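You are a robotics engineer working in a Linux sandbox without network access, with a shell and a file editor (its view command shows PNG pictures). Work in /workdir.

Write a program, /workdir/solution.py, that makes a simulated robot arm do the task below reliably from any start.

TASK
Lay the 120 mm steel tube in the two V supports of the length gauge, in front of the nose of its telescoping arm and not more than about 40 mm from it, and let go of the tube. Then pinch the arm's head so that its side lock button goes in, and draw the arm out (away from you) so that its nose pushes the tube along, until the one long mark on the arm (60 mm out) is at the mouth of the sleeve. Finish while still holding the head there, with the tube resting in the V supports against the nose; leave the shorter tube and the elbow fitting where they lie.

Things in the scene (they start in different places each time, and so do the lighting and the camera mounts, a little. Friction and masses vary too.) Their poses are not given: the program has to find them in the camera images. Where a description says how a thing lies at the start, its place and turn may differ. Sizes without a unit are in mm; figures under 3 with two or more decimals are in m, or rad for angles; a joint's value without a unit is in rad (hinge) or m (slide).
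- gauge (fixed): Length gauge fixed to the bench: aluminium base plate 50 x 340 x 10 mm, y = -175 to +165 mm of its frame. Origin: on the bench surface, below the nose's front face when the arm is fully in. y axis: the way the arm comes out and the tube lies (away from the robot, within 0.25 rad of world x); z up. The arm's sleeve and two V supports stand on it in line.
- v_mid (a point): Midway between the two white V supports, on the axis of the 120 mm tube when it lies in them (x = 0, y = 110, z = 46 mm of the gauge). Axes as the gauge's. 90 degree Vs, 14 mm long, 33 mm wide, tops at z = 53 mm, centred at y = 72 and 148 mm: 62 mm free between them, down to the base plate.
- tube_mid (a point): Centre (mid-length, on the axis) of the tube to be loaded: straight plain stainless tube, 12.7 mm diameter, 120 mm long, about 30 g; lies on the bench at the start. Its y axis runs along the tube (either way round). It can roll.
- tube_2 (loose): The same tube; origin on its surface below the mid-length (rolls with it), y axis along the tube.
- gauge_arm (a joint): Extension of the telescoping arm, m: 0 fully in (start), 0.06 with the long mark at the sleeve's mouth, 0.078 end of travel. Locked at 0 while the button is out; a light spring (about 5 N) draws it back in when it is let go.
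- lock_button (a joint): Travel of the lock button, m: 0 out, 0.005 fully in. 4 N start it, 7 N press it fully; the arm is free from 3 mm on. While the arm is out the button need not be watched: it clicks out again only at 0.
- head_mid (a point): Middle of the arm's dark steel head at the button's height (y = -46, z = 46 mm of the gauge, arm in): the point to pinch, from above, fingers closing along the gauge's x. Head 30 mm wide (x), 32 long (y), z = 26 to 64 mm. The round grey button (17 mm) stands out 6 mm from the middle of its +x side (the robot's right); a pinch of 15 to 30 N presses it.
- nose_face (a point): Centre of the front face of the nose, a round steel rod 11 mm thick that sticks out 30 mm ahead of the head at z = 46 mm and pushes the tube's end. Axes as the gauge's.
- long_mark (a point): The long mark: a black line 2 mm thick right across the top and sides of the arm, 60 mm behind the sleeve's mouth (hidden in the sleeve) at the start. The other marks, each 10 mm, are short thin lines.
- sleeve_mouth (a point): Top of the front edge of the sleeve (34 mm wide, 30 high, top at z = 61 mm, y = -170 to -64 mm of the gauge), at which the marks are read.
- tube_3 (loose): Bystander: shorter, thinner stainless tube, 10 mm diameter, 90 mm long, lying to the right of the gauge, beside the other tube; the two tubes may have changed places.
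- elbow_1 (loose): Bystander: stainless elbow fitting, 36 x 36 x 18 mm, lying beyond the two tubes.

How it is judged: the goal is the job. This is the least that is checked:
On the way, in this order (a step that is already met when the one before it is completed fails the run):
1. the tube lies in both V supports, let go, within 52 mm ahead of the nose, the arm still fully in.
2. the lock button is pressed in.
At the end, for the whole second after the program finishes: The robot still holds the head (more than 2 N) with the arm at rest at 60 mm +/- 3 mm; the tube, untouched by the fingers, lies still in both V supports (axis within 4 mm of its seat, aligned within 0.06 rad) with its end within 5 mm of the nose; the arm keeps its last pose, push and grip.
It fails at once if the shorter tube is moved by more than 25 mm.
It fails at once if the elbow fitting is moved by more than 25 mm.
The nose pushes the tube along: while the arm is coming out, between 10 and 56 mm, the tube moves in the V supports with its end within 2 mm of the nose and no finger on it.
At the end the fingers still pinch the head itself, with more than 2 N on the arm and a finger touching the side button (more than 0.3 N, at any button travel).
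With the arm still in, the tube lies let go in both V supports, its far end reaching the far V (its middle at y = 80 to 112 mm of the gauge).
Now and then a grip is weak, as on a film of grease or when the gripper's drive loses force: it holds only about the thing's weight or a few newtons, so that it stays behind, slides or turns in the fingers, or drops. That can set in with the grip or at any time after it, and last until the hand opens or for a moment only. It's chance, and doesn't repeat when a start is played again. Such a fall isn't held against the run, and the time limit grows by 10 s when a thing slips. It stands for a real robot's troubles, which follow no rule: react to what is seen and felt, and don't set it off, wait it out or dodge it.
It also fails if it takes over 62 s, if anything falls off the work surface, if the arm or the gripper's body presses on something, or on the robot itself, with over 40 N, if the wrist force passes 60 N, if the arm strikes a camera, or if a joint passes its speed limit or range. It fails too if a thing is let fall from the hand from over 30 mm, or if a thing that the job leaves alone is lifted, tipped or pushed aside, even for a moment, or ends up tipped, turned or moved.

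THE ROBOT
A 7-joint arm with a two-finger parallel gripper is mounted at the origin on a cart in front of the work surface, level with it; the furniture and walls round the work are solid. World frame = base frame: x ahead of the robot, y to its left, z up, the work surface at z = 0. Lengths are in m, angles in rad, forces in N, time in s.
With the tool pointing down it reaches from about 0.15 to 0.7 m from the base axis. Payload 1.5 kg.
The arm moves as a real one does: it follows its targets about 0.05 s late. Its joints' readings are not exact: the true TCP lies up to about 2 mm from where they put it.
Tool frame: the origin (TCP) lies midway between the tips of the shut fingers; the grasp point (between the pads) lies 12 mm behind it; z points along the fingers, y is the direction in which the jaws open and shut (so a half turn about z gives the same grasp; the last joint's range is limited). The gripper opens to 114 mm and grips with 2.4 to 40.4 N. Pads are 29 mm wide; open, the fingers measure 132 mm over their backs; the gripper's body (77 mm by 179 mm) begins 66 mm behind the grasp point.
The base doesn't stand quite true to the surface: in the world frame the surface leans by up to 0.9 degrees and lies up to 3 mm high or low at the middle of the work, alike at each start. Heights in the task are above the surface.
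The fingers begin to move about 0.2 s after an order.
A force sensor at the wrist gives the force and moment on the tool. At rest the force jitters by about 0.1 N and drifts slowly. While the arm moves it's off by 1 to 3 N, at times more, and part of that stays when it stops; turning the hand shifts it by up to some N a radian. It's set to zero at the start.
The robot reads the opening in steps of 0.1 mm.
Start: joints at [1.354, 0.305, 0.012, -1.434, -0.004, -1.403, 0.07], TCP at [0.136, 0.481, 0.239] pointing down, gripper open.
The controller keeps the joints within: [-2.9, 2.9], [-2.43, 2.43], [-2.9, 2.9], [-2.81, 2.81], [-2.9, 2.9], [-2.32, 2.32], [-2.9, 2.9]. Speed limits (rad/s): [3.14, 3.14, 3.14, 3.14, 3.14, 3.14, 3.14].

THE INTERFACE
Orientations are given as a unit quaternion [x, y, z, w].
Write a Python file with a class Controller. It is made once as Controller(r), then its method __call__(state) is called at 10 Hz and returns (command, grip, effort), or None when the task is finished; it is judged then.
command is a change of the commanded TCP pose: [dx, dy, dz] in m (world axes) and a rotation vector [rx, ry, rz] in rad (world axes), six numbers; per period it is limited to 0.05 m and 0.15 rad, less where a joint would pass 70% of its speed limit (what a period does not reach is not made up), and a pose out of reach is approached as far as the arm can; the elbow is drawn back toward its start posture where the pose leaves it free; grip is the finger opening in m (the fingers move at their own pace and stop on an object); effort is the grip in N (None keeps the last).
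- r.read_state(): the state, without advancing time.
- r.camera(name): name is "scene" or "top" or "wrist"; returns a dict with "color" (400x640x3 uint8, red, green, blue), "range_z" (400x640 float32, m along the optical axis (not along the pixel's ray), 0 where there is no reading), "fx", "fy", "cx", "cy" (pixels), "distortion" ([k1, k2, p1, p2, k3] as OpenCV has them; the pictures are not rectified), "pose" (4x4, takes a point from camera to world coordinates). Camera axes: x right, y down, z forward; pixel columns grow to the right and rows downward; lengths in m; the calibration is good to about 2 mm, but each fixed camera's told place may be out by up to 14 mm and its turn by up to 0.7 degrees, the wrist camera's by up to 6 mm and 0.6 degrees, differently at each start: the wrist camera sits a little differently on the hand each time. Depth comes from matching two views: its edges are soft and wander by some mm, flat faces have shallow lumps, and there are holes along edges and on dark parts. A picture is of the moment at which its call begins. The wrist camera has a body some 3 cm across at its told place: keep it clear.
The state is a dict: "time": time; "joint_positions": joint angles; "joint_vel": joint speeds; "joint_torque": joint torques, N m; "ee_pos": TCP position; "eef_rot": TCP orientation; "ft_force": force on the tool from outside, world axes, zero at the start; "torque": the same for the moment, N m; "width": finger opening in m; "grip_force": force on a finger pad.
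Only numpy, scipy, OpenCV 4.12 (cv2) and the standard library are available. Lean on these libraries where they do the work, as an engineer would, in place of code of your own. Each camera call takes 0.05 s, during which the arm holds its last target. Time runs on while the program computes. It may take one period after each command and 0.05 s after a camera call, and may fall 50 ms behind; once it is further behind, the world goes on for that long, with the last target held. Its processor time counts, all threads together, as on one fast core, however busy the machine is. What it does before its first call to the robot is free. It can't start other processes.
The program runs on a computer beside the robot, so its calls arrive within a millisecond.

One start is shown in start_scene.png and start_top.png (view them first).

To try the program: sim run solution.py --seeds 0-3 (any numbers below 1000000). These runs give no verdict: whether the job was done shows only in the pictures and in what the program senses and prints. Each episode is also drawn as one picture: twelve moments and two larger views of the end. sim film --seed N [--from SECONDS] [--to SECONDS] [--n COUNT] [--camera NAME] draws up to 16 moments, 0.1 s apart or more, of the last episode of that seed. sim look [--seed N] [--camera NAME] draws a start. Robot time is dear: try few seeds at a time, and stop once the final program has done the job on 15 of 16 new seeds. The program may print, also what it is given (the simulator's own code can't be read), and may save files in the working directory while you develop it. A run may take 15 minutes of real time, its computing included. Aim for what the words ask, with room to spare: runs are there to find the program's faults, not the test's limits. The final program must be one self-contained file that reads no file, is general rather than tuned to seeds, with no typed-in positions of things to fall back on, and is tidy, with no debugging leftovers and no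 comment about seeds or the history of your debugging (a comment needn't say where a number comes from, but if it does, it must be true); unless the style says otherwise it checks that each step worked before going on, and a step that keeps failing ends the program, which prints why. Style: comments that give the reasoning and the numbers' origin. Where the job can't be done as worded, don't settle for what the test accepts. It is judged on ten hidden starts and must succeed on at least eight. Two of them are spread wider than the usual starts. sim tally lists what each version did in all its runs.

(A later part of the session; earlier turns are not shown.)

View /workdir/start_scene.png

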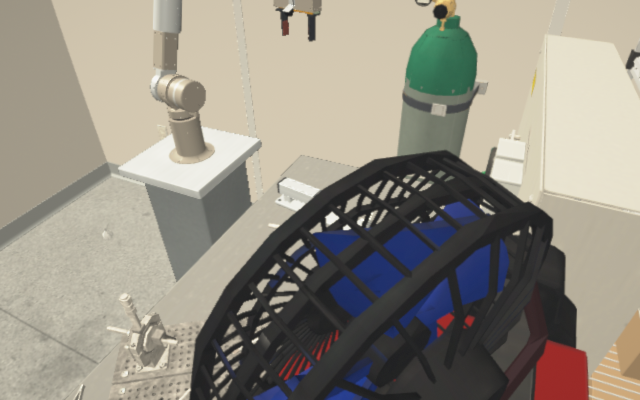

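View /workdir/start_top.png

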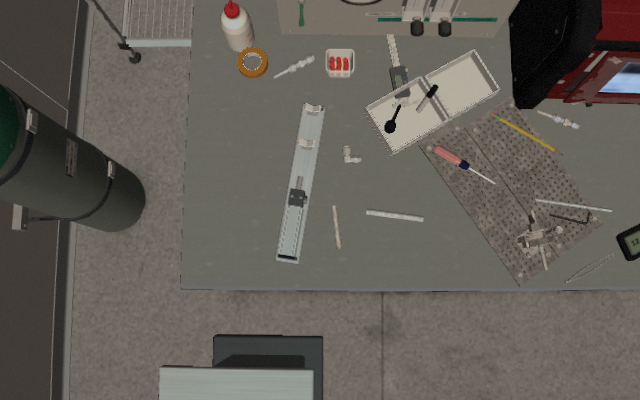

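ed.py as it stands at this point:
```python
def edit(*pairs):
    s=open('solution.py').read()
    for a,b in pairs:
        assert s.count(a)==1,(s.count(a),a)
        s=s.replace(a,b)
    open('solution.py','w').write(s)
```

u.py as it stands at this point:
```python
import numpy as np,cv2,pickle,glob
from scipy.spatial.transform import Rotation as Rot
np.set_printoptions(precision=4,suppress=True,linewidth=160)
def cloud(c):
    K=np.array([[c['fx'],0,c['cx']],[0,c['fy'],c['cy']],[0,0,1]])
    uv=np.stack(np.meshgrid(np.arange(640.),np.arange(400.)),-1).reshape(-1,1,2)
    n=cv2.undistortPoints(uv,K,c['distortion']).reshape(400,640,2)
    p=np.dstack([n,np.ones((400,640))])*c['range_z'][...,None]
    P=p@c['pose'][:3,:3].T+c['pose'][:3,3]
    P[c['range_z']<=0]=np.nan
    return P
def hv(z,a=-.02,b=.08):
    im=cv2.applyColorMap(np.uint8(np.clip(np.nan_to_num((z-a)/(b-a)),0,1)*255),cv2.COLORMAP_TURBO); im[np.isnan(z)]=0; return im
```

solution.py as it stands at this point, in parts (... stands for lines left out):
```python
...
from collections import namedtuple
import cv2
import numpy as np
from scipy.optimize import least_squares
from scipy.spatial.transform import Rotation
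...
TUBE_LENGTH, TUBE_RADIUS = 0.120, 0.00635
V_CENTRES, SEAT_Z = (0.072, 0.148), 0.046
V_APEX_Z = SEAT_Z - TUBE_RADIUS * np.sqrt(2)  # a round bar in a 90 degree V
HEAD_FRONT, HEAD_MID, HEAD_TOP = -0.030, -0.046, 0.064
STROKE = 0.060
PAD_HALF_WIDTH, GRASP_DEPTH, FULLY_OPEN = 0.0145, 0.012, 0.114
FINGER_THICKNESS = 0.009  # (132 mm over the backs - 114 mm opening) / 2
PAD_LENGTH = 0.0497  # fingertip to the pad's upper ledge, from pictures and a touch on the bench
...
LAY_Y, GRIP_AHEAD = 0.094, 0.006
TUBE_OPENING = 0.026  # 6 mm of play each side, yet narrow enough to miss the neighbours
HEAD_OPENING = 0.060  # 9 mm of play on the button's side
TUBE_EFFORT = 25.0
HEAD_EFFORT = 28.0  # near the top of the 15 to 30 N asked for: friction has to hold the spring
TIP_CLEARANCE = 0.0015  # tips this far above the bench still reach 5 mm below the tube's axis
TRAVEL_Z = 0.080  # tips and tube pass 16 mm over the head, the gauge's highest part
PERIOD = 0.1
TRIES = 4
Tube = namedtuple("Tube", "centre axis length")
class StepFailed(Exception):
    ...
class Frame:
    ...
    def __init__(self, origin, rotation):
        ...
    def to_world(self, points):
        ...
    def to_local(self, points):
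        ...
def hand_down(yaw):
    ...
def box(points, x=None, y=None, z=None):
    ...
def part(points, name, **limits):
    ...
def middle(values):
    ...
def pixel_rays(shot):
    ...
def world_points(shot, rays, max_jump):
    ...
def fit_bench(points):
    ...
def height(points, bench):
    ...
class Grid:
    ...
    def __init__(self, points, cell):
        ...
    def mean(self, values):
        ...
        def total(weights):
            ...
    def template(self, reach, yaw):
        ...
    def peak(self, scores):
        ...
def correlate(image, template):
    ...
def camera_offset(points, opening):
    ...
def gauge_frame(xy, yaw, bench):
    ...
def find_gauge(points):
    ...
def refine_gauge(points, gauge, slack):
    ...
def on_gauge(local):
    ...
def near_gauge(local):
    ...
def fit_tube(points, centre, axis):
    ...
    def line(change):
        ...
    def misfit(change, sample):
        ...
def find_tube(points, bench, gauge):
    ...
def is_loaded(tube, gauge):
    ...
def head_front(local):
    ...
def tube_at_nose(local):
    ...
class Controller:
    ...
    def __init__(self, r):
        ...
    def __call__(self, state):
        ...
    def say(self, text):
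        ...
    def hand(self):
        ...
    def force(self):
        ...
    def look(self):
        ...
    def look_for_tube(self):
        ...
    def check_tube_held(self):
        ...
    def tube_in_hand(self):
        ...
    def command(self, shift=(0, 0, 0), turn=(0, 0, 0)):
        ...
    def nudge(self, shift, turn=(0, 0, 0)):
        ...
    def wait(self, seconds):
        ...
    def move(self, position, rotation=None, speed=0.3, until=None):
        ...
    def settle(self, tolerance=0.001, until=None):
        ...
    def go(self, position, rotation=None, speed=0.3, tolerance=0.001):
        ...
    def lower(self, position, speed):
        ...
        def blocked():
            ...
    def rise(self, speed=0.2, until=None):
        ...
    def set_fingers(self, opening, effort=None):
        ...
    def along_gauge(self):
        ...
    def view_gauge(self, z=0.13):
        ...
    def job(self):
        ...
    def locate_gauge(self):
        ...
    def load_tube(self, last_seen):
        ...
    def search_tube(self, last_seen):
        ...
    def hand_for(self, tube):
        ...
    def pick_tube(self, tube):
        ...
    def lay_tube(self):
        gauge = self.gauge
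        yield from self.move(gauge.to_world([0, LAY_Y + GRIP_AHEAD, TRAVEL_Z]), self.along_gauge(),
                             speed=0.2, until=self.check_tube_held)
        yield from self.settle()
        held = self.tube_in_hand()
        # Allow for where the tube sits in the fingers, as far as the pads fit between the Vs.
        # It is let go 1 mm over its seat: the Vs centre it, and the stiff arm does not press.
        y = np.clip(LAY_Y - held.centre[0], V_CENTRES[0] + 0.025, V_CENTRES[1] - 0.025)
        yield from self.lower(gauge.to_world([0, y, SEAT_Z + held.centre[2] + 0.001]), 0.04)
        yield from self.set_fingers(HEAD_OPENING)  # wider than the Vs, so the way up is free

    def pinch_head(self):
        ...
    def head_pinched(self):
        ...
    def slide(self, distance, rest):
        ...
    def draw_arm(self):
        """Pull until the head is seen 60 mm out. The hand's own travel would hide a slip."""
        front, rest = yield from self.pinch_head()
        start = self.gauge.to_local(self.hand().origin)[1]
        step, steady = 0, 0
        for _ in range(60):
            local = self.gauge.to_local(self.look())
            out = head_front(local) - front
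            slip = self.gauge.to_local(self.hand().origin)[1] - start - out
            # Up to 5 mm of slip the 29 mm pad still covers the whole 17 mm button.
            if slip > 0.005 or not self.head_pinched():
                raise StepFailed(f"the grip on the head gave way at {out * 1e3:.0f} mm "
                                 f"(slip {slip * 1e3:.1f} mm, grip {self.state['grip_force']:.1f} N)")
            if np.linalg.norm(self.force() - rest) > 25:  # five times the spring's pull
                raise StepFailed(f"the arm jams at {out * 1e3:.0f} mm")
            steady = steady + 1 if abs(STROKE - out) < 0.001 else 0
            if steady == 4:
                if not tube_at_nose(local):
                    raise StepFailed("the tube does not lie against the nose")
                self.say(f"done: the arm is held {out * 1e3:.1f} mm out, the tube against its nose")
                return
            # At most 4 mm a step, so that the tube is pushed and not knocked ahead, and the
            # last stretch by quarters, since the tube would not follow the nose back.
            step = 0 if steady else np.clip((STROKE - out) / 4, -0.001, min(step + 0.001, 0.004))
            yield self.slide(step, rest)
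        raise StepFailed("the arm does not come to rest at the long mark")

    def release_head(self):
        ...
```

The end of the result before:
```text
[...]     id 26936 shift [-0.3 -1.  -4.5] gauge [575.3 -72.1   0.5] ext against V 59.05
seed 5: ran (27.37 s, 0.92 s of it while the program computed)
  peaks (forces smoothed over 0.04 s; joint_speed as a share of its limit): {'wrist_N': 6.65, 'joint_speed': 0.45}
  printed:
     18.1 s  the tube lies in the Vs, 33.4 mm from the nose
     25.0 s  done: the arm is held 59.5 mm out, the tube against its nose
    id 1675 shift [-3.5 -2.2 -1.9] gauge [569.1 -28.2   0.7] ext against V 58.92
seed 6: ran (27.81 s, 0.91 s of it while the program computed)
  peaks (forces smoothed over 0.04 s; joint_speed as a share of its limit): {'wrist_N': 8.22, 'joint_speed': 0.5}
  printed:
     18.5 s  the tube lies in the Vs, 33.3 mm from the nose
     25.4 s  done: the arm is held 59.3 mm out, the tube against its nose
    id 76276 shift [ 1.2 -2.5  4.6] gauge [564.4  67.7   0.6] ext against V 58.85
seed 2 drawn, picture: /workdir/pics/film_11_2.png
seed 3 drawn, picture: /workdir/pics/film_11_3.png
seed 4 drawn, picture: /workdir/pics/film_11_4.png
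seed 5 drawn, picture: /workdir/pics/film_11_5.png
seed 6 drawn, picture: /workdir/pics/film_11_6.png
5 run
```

```bash
cd /workdir; for k in 71167 49326 26936 1675 76276; do echo == $k; grep -E "pick_tube/set_fingers " d/$k.log|tail -1;  grep -E "lay_tube/set_fingers" d/$k.log|sed -n 2p; grep "load_tube/rise" d/$k.log | sed -n 2,3p; grep "draw_arm/pinch_head  " d/$k.log|tail -1; grep front d/$k.log|tail -16|awk '{printf $2" "}'; echo; tail -1 d/$k.log;echo; done
```

View /workdir/pics/film_11_4.png

```text
== 71167
10.86 load_tube/pick_tube/set_fingers    p[398.4 -57.5  -1.7] e[-0.5  0.1 -0.5] F[ 0.4 -0.2 -0.1] w12.2 g25.0 q7 0.3
16.11 oad_tube/lay_tube/set_fingers/wait p[-0.8 99.8 41.2] e[-0.8 -0.5 -0. ] F[ 0.3 -0.4 -0.1] w12.2 g25.0 q7 0.3
17.01 load_tube/rise/move                p[ -1.  100.4  42.4] e[ -1.    0.1 -12.2] F[ 0.2  0.4 -0.2] w60.0 g0.0 q7 0.3
17.11 load_tube/rise/move                p[-0.8 99.1 45.7] e[ -0.7  -1.4 -20.9] F[-0.4 -0.3 -1. ] w60.0 g0.0 q7 0.3
21.53 draw_arm/pinch_head                p[ -0.6 -45.8  34.1] e[-0.9 -0.8  0.1] F[-3.  -0.7  2.1] w30.0 g28.0 q7 0.4
25.65 27.20 28.03 28.59 29.07 29.59 29.59 29.62 29.51 29.57 29.61 29.64 29.64 29.62 29.57 29.59 
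26.48                                    p[-1.1 13.7 34.4] e[-1.3 -1.5 -0.1] F[-1.2 -5.5  2. ] w30.0 g28.0 q7 0.3
== 49326
11.36 load_tube/pick_tube/set_fingers    p[ 299.8 -215.6    0.8] e[-0.1  0.1  0.1] F[ 0.3 -0.2 -0.6] w12.2 g25.0 q7 0.8
17.21 oad_tube/lay_tube/set_fingers/wait p[ 0.2 99.8 41.4] e[ 0.2 -0.3 -0.2] F[1.2 0.7 1.4] w12.2 g25.0 q7 0.2
18.11 load_tube/rise/move                p[-0.1 99.9 42.3] e[  0.   -0.3 -12.5] F[ 0.6 -0.4 -0.4] w60.0 g0.0 q7 0.2
18.21 load_tube/rise/move                p[-0.4 98.8 45.6] e[ -0.3  -1.6 -21.2] F[ 0.7  0.5 -0.8] w60.0 g0.0 q7 0.1
22.79 draw_arm/pinch_head                p[  0.2 -45.5  34. ] e[-0.1 -0.5 -0.1] F[-1.3  0.8  0.1] w30.0 g28.0 q7 0.1
25.99 27.34 28.34 29.04 29.43 29.70 29.93 29.82 29.86 29.92 29.94 29.92 29.80 29.96 29.92 29.80 
27.74                                    p[ 0.  13.9 34.6] e[-0.3 -1.3 -0.2] F[ 0.  -5.5  1.3] w30.0 g28.0 q7 0.1
== 26936
11.17 load_tube/pick_tube/set_fingers    p[168.6   3.    2. ] e[-0.   0.2  0.4] F[0.  0.  0.2] w12.2 g25.0 q7 -1.4
15.42 oad_tube/lay_tube/set_fingers/wait p[ 0.8 99.8 41.9] e[ 0.8 -0.4 -0.8] F[-0.4  0.1  7.7] w12.2 g25.0 q7 0.1
16.32 load_tube/rise/move                p[ 0.4 99.1 42.8] e[  0.5  -1.2 -12.7] F[-0.1 -0.  -0.2] w60.0 g0.0 q7 0.1
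16.42 load_tube/rise/move                p[ 0.6 96.5 47.9] e[  0.7  -3.9 -19.3] F[-0.7 -0.3 -0.6] w60.0 g0.0 q7 0.1
21.57 draw_arm/pinch_head                p[  0.1 -44.7  35. ] e[-0.   0.3  1. ] F[-4.3 -0.5 -0.8] w30.0 g28.0 q7 0.1
24.60 26.48 27.88 28.75 29.39 29.77 29.99 29.94 30.03 30.11 30.10 29.98 30.07 30.10 30.18 30.17 
26.37                                    p[ 0.4 14.8 35.5] e[0.2 0.3 1.6] F[-1.1 -5.6  2.8] w30.0 g28.0 q7 0.1
== 1675
11.05 load_tube/pick_tube/set_fingers    p[278.4 -70.1  -0. ] e[-0.3  0.1 -0.5] F[0.4 0.6 0. ] w12.2 g25.0 q7 0.6
15.70 oad_tube/lay_tube/set_fingers/wait p[-0.8 99.5 41.5] e[-0.8 -0.6 -0.2] F[ 0.5  0.5 -0.5] w12.2 g25.0 q7 0.2
16.60 load_tube/rise/move                p[ -0.9 100.4  42.9] e[ -0.8   0.2 -12. ] F[-0.   0.7 -0.5] w60.0 g0.0 q7 0.2
16.70 load_tube/rise/move                p[-0.9 99.1 46.1] e[ -0.8  -1.2 -20.6] F[ 0.5  0.4 -0.9] w60.0 g0.0 q7 0.2
21.12 draw_arm/pinch_head                p[ -0.2 -45.7  34.1] e[-0.4 -0.7 -0. ] F[-2.6  0.8  1.3] w30.0 g28.0 q7 0.1
26.54 27.92 28.79 29.45 29.85 30.22 30.36 30.35 30.42 30.36 30.43 30.37 30.29 30.43 30.42 30.35 
26.07                                    p[-0.6 13.8 34.4] e[-0.8 -1.1 -0. ] F[-0.2 -5.2  1.4] w30.0 g28.0 q7 0.1
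== 76276
11.07 load_tube/pick_tube/set_fingers    p[383.9  -8.6   2.9] e[-0.2  0.1  0.4] F[ 0.2 -0.3  0.2] w12.2 g25.0 q7 -1.4
16.12 oad_tube/lay_tube/set_fingers/wait p[ 0.2 99.9 42.1] e[ 0.2 -0.5 -1. ] F[-0.4 -0.   6. ] w12.2 g25.0 q7 0.2
17.02 load_tube/rise/move                p[ 0.4 99.2 43.5] e[  0.5  -1.2 -12.4] F[ 1.2 -0.5 -0.2] w60.0 g0.0 q7 0.2
17.12 load_tube/rise/move                p[ 0.7 96.6 48.5] e[  0.9  -3.9 -18.8] F[ 0.4  0.  -0. ] w60.0 g0.0 q7 0.2
21.41 draw_arm/pinch_head                p[ -0.2 -45.6  33.4] e[-0.3 -0.6 -0.6] F[-3.3  0.1  2.6] w30.0 g28.0 q7 0.3
25.91 27.13 28.16 28.85 29.36 29.56 29.80 29.83 29.75 29.79 29.94 29.82 29.90 29.90 29.82 29.84 
26.51                                    p[-0.2 13.7 34. ] e[ 0.2 -5.8 -2. ] F[-1.7 -5.5  3.9] w30.0 g28.0 q7 0.2
```

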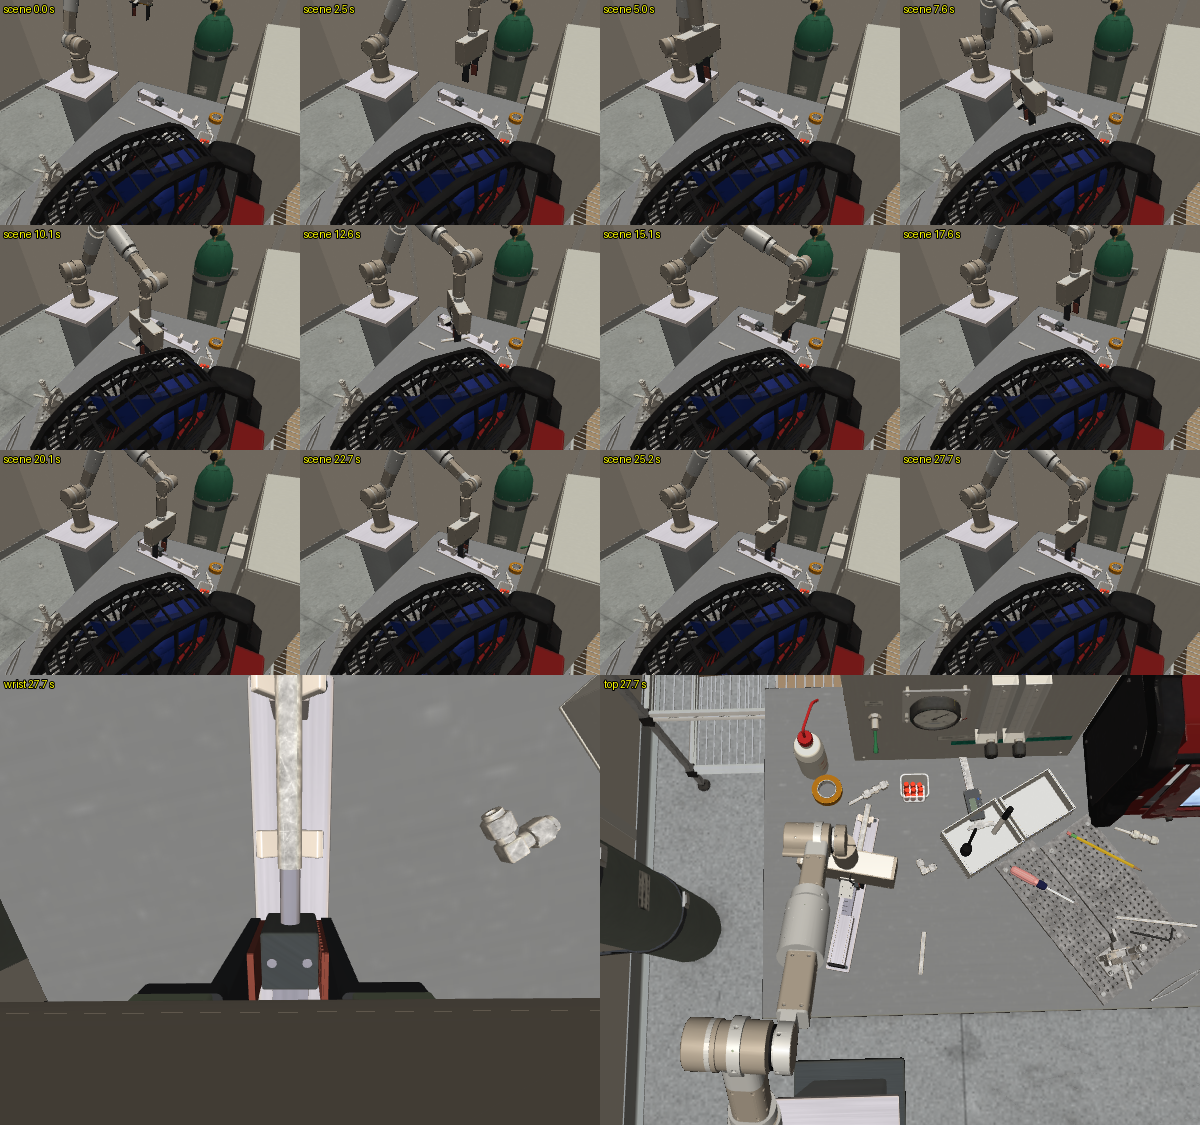

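```bash
cd /workdir; grep -v front d/76276.log | tail -68 | cut -c1-125 | awk 'NR%2'
python3 - <<'E'
from ed import edit
edit(("let go 1 mm over","let go 2 mm over"),("held.centre[2] + 0.001","held.centre[2] + 0.002"),
("            step = 0 if steady else np.clip((STROKE - out) / 4, -0.001, min(step + 0.001, 0.004))\n","            step = np.clip((STROKE - out) / 4, -0.001, min(step + 0.001, 0.004))\n"))
E
cat > f1.txt <<'E'
def fault(s,o):
    # test only: drop the tube once in mid-carry; weaken the pinch once in mid-draw
    p=s.gauge.to_local(s.state['ee_pos']) if s.gauge else None;w=s.state['width'];t=s.state['time']
    if p is None: return o
    if not hasattr(s,'t1') and .01<w<.014 and p[2]>.06 and p[0]<DROPX: s.t1=t;print('inject drop',t,p*1e3)
    if t<getattr(s,'t1',-9)+.3: return o[0],.016,o[2]
    if WEAK and not hasattr(s,'weak') and .028<w<.033 and p[2]<.04 and p[1]>-.015 and abs(p[0])<.01 and p[1]<.03: s.weak=True;print('inject weak',t)
    if getattr(s,'weak',0):
        if o[1]>0: s.weak=False
        else: return o[0],o[1],2.4
    return o
Controller.fault=fault
E
(cat solution.py wrap.txt f1.txt; echo "DROPX=.26;WEAK=1") > dev1.py; sim run dev1.py --seeds 7-8
```

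```text
17.82 ube/search_tube/view_gauge/go/move p[  2.8  67.2 101.1] e[  2.9  25.7 -13.5] F[-0.4  0.2  0.1] w60.0 g0.0 q7 0.2
18.02 ube/search_tube/view_gauge/go/move p[  1.5  34.2 120.6] e[ 1.5 15.9 -7.5] F[ 0.1 -0.5  0.3] w60.0 g0.0 q7 0.2
18.22 rch_tube/view_gauge/go/settle/wait p[  0.2  15.8 130.8] e[0.2 0.8 0.8] F[ 0.7 -0.7  0.1] w60.0 g0.0 q7 0.2
18.42 rch_tube/view_gauge/go/settle/wait p[  0.3  15.7 130.4] e[0.3 0.7 0.4] F[0.3 0.2 0.4] w60.0 g0.0 q7 0.2
18.81 draw_arm/pinch_head/go/move        p[  0.7  13.2 127.9] e[0.6 9.5 7.3] F[-0.1  0.2  0.9] w60.0 g0.0 q7 0.2
19.01 draw_arm/pinch_head/go/move        p[  3.3  -2.4 113.8] e[ 3.  19.2 14.4] F[ 0.6 -0.7  1.5] w60.0 g0.0 q7 0.2
19.21 draw_arm/pinch_head/go/move        p[  2.4 -29.4  92.5] e[ 1.9 12.7 10. ] F[ 0.2 -1.5 -0.2] w60.0 g0.0 q7 0.2
19.41 draw_arm/pinch_head/go/settle/wait p[  0.2 -46.5  79.5] e[-0.3 -1.5 -0.5] F[-0.1 -0.1  0.2] w60.0 g0.0 q7 0.3
19.61 draw_arm/pinch_head/go/settle/wait p[  0.7 -44.8  79.2] e[ 0.2  0.2 -0.8] F[0.8 0.3 0.5] w60.0 g0.0 q7 0.3
19.86 draw_arm/pinch_head/lower/move     p[  0.3 -45.7  79.9] e[0.1 0.1 8. ] F[0.3 0.3 0.3] w60.0 g0.0 q7 0.3
20.06 draw_arm/pinch_head/lower/move     p[  0.2 -44.9  69.4] e[-0.1  0.5 17.2] F[-0.6  0.2  0.9] w60.0 g0.0 q7 0.3
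20.26 draw_arm/pinch_head/lower/move     p[  0.5 -45.5  47.4] e[ 0.  -0.5 11.1] F[ 0.2 -0.4  0.1] w60.0 g0.0 q7 0.3
20.46 w_arm/pinch_head/lower/settle/wait p[  0.7 -45.9  34.3] e[ 0.2 -0.9  0.3] F[-0.   0.1  0.2] w60.0 g0.0 q7 0.2
20.66 w_arm/pinch_head/lower/settle/wait p[  1.  -45.5  33.4] e[ 0.5 -0.5 -0.6] F[ 0.5 -0.1  0.3] w60.0 g0.0 q7 0.2
20.91 draw_arm/pinch_head                p[  1.1 -45.5  33.4] e[ 0.6 -0.5 -0.6] F[ 0.5 -0.   0.3] w60.0 g0.0 q7 0.2
21.11 draw_arm/pinch_head                p[  0.8 -45.5  33.4] e[ 0.3 -0.5 -0.6] F[0.6 0.2 0.2] w53.0 g0.0 q7 0.2
21.31 draw_arm/pinch_head                p[  0.3 -45.6  33.3] e[ 0.1 -0.6 -0.7] F[-6.  -0.7  1. ] w31.1 g10.1 q7 0.2
21.51 draw_arm                           p[ -0.2 -45.6  33.4] e[-0.4 -1.6 -0.6] F[-1.2  0.7  1.6] w30.0 g28.0 q7 0.3
21.81 draw_arm                           p[ -0.2 -45.6  33.4] e[-0.3 -6.6 -0.6] F[-1.7 -0.7  2.3] w30.0 g28.0 q7 0.3
22.11 draw_arm                           p[ -0.1 -42.   33.5] e[ -0.2 -11.   -0.9] F[-2.1 -5.7  5. ] w30.0 g28.0 q7 0.2
22.41 draw_arm                           p[ -0.2 -34.   33.5] e[ -0.2 -11.   -1. ] F[-2.1 -5.5  4.3] w30.0 g28.0 q7 0.2
22.71 draw_arm                           p[ -0.2 -26.2  33.6] e[ -0.1 -11.2  -1.1] F[-2.6 -5.8  4.3] w30.0 g28.0 q7 0.2
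23.01 draw_arm                           p[ -0.2 -18.3  33.7] e[  0.1 -11.3  -1.3] F[-2.7 -5.4  4.7] w30.0 g28.0 q7 0.2
23.31 draw_arm                           p[ -0.2 -10.6  33.8] e[  0.1 -11.6  -1.4] F[-2.2 -6.   4.1] w30.0 g28.0 q7 0.2
23.61 draw_arm                           p[-0.2 -2.7 33.8] e[  0.1 -11.7  -1.5] F[-1.3 -5.6  4.5] w30.0 g28.0 q7 0.2
23.91 draw_arm                           p[-0.2  4.8 33.9] e[ 0.1 -9.8 -1.6] F[-1.9 -5.8  4. ] w30.0 g28.0 q7 0.2
24.21 draw_arm                           p[-0.2  9.6 33.9] e[ 0.2 -7.8 -1.7] F[-1.7 -5.9  3.7] w30.0 g28.0 q7 0.2
24.51 draw_arm                           p[-0.2 11.9 34. ] e[ 0.2 -6.9 -1.8] F[-1.6 -5.6  3.3] w30.0 g28.0 q7 0.2
24.81 draw_arm                           p[-0.2 13.1 34. ] e[ 0.2 -6.4 -1.8] F[-1.6 -5.9  3.4] w30.0 g28.0 q7 0.2
25.11 draw_arm                           p[-0.2 13.6 34. ] e[ 0.2 -5.9 -1.9] F[-1.7 -5.4  3.3] w30.0 g28.0 q7 0.2
25.41                                    p[-0.2 13.6 34. ] e[ 0.2 -5.9 -1.9] F[-1.7 -5.5  3.4] w30.0 g28.0 q7 0.2
25.76                                    p[-0.2 13.6 34. ] e[ 0.2 -5.9 -2. ] F[-1.7 -5.5  3.6] w30.0 g28.0 q7 0.2
26.06                                    p[-0.2 13.6 34. ] e[ 0.2 -5.9 -2. ] F[-1.8 -5.5  3.8] w30.0 g28.0 q7 0.2
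26.36                                    p[-0.2 13.6 34. ] e[ 0.2 -5.8 -2. ] F[-1.7 -5.5  3.8] w30.0 g28.0 q7 0.2
seed 7: ran (37.35 s, 2.35 s of it while the program computed)
  peaks (forces smoothed over 0.04 s; joint_speed as a share of its limit): {'wrist_N': 16.9, 'joint_speed': 0.45}
  printed:
    inject drop 13.275 [231.3   4.1  83.8]
     13.6 s  loading 1 failed: the fingers, 15.4 mm apart, hold no tube
     19.7 s  loading 2 failed: a finger met something 9 mm above the grip
     26.0 s  loading 3 failed: a finger met something 9 mm above the grip
     32.3 s  loading 4 failed: a finger met something 9 mm above the grip
     34.7 s  giving up: the tube could not be laid in the Vs
    id 73259 shift [0.9 0.9 2. ] gauge [561.   -7.1   1.5] ext against V []
seed 8: ran (43.3 s, 1.55 s of it while the program computed)
  peaks (forces smoothed over 0.04 s; joint_speed as a share of its limit): {'wrist_N': 8.11, 'joint_speed': 0.42}
  printed:
    inject drop 13.0083 [ 241.1 -119.3   81.5]
     13.3 s  loading 1 failed: the fingers, 15.4 mm apart, hold no tube
     26.9 s  the tube lies in the Vs, 32.8 mm from the nose
    inject weak 31.5333
     31.7 s  draw 1 failed: the grip on the head gave way at 35 mm (slip 3.6 mm, grip 2.4 N)
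     33.9 s  the tube lies in the Vs, 34.9 mm from the nose
     40.9 s  done: the arm is held 59.7 mm out, the tube against its nose
    id 9295 shift [2.4 1.2 1.2] gauge [545.6  58.2   0.5] ext against V 59.06
seed 7 drawn, picture: /workdir/pics/film_13_7.png
seed 8 drawn, picture: /workdir/pics/film_13_8.png
2 run
```

```bash
cd /workdir; python3 -c "
from u import *
sh=pickle.load(open('d/73259.pkl','rb'))[0]
I=[c['color'][...,::-1] for n,c,s in sh[4:10]];print([s['time'] for n,c,s in sh[4:10]])
cv2.imwrite('m.png',np.vstack([np.hstack(I[i:i+2]) for i in range(0,6,2)]))"; sim film --seed 7 --from 13.2 --to 15.4 --n 12 --camera wrist; awk '$1>18.6&&$1<20.6' d/73259.log|cut -c1-125; awk '$1>31.3&&$1<33' d/9295.log|cut -c1-125
```

View /workdir/m.png

```text
[5.6333, 7.6833, 15.575, 17.3333, 22.1333, 23.6]
picture: /workdir/pics/part_0_7.png
18.63 load_tube/pick_tube/go/move        p[41.3 25.  43.1] e[-0.8  1.3 16.9] F[ 0.4  0.7 -0.3] w26.0 g0.0 q7 -0.1
18.73 load_tube/pick_tube/go/move        p[41.4 24.1 30.9] e[-0.8  0.4  8.3] F[ 0.3 -0.4 -0.2] w26.0 g0.0 q7 -0.1
18.83 load_tube/pick_tube/go/settle/wait p[41.5 23.6 24.2] e[-0.7 -0.1  1.6] F[-0.1  0.4  0.5] w26.0 g0.0 q7 -0.1
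18.93 load_tube/pick_tube/go/settle/wait p[42.2 24.  23. ] e[-0.   0.3  0.4] F[ 0.3 -0.3  0.4] w26.0 g0.0 q7 -0.1
19.03 load_tube/pick_tube/go/settle/wait p[42.4 23.8 23. ] e[0.2 0.1 0.4] F[ 0.4 -0.1 -0.2] w26.0 g0.0 q7 -0.1
19.13 load_tube/pick_tube/lower/move     p[42.6 23.9 23. ] e[0.4 0.2 1.2] F[ 0.5  0.3 -0.2] w26.0 g0.0 q7 -0.1
19.23 load_tube/pick_tube/lower/move     p[42.6 24.2 23. ] e[0.4 0.5 3.6] F[0.4 0.  0.1] w26.0 g0.0 q7 -0.1
19.33 load_tube/pick_tube/lower/move     p[42.7 24.5 22. ] e[0.5 0.8 6.1] F[0.5 0.4 0. ] w26.0 g0.0 q7 -0.1
19.43 load_tube/pick_tube/lower/move     p[42.8 24.3 18.8] e[0.6 0.6 7.2] F[ 0.7  0.1 -0.2] w26.0 g0.0 q7 -0.1
19.53 load_tube/pick_tube/lower/move     p[42.8 24.1 14.6] e[0.6 0.4 7.3] F[ 0.  -0.2 -0.4] w26.0 g0.0 q7 -0.1
19.63 load_tube/pick_tube/lower/move     p[42.9 23.9 10.2] e[0.7 0.2 6.3] F[ 0.3 -0.2  0.3] w26.0 g0.0 q7 -0.1
19.73 load_tube/set_fingers/wait         p[43.1 24.3  9.3] e[0.9 0.6 5.5] F[-0.9 -0.5 13.5] w26.0 g7.3 q7 -0.1
19.83 load_tube/set_fingers/wait         p[43.1 24.3  9.3] e[0.9 0.6 5.5] F[-0.9 -2.6 18.8] w26.0 g10.2 q7 -0.1
19.93 load_tube/set_fingers/wait         p[43.1 24.3  9.3] e[0.9 0.6 5.5] F[-0.6 -2.4 16.3] w26.0 g8.1 q7 -0.1
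20.03 load_tube/set_fingers              p[43.1 24.3  9.3] e[0.9 0.6 5.5] F[-0.5 -2.4 16.2] w26.0 g7.9 q7 -0.1
20.13 load_tube/rise/move                p[43.1 24.3  9.3] e[0.9 0.6 1.7] F[-0.7 -2.5 16.8] w26.0 g8.4 q7 -0.1
20.23 load_tube/rise/move                p[43.1 24.3  9.4] e[ 0.9  0.6 -8.8] F[-0.7 -0.9 13.5] w26.0 g6.7 q7 -0.1
20.33 load_tube/rise/move                p[43.5 22.1 10.4] e[  1.3  -1.7 -23.1] F[ 0.3 -0.  -0.5] w26.0 g0.0 q7 -0.1
20.43 load_tube/rise/move                p[44.3 17.6 20.6] e[  2.2  -6.2 -29.8] F[-0.  -0.4 -0.7] w26.0 g0.0 q7 -0.1
20.53 load_tube/rise/move                p[44.1 21.1 37.7] e[  2.1  -2.8 -28. ] F[ 0.5 -0.5  0.1] w26.0 g0.0 q7 -0.1
31.38 draw_arm                           p[ -0.6 -16.4  33.8] e[-0.7 -9.4 -0.7] F[-3.  -5.7  3. ] w30.1 g27.9 q7 0.0
31.53 draw_arm                           p[ -0.7 -12.5  33.8] e[-0.7 -9.5 -0.7] F[-3.1 -5.5  3.2] w30.1 g27.9 q7 0.0
31.68 release_head/set_fingers/wait      p[ 0.8 -7.6 33.8] e[ 0.8 -4.6 -0.8] F[-2.9 -4.5  1.5] w33.5 g2.4 q7 0.0
31.83 release_head/set_fingers/wait      p[-0.7 -5.4 33.5] e[-0.7 -2.4 -1.1] F[-4.4 -4.8  1. ] w30.0 g28.0 q7 0.0
31.93 release_head/set_fingers/wait      p[-0.7 -5.4 33.5] e[-0.8 -2.4 -1.1] F[-2.  -5.1  1.1] w30.0 g28.0 q7 0.0
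32.03 release_head/set_fingers           p[ 1.4 -0.9 34.1] e[ 1.4  2.1 -0.5] F[-0.7  0.3  0.2] w37.0 g0.0 q7 0.0
32.13 release_head/set_fingers           p[ 3.1  1.7 35.2] e[3.1 4.7 0.6] F[ 0.7 -0.2 -0.9] w47.8 g0.0 q7 0.0
32.23 release_head/set_fingers           p[ 1.9 -0.1 35.1] e[1.9 2.9 0.5] F[-0.4  0.1 -0.2] w57.6 g0.0 q7 0.0
32.33 release_head/set_fingers           p[ 0.9 -0.5 35.1] e[0.8 2.5 0.6] F[-0.5  0.4 -0.2] w59.7 g0.0 q7 0.0
32.43 release_head/set_fingers           p[-0.  -0.5 35.2] e[-0.   2.5  0.6] F[-0.2 -0.3 -0.4] w60.0 g0.0 q7 0.0
32.53 release_head/rise/move             p[-0.4 -0.6 35.2] e[-0.4  2.4 -3.8] F[-0.3 -0.3 -0.3] w60.0 g0.0 q7 0.0
32.63 release_head/rise/move             p[-0.4 -2.2 35.2] e[ -0.5   0.7 -15.1] F[-0.8  0.  -0.5] w60.0 g0.0 q7 0.0
32.73 release_head/rise/move             p[-0.2 -6.5 40.4] e[ -0.4  -3.8 -23.9] F[ 0.2 -0.2  0.2] w60.0 g0.0 q7 0.0
32.83 release_head/rise/move             p[ 0.  -5.9 54.4] e[ -0.1  -3.2 -21.3] F[ 0.6  0.1 -0.2] w60.0 g0.0 q7 0.0
32.93 release_head/rise/move             p[ 0.  -3.1 68.6] e[ -0.1  -0.4 -11.4] F[0.2 0.2 0.1] w60.0 g0.0 q7 0.0
```

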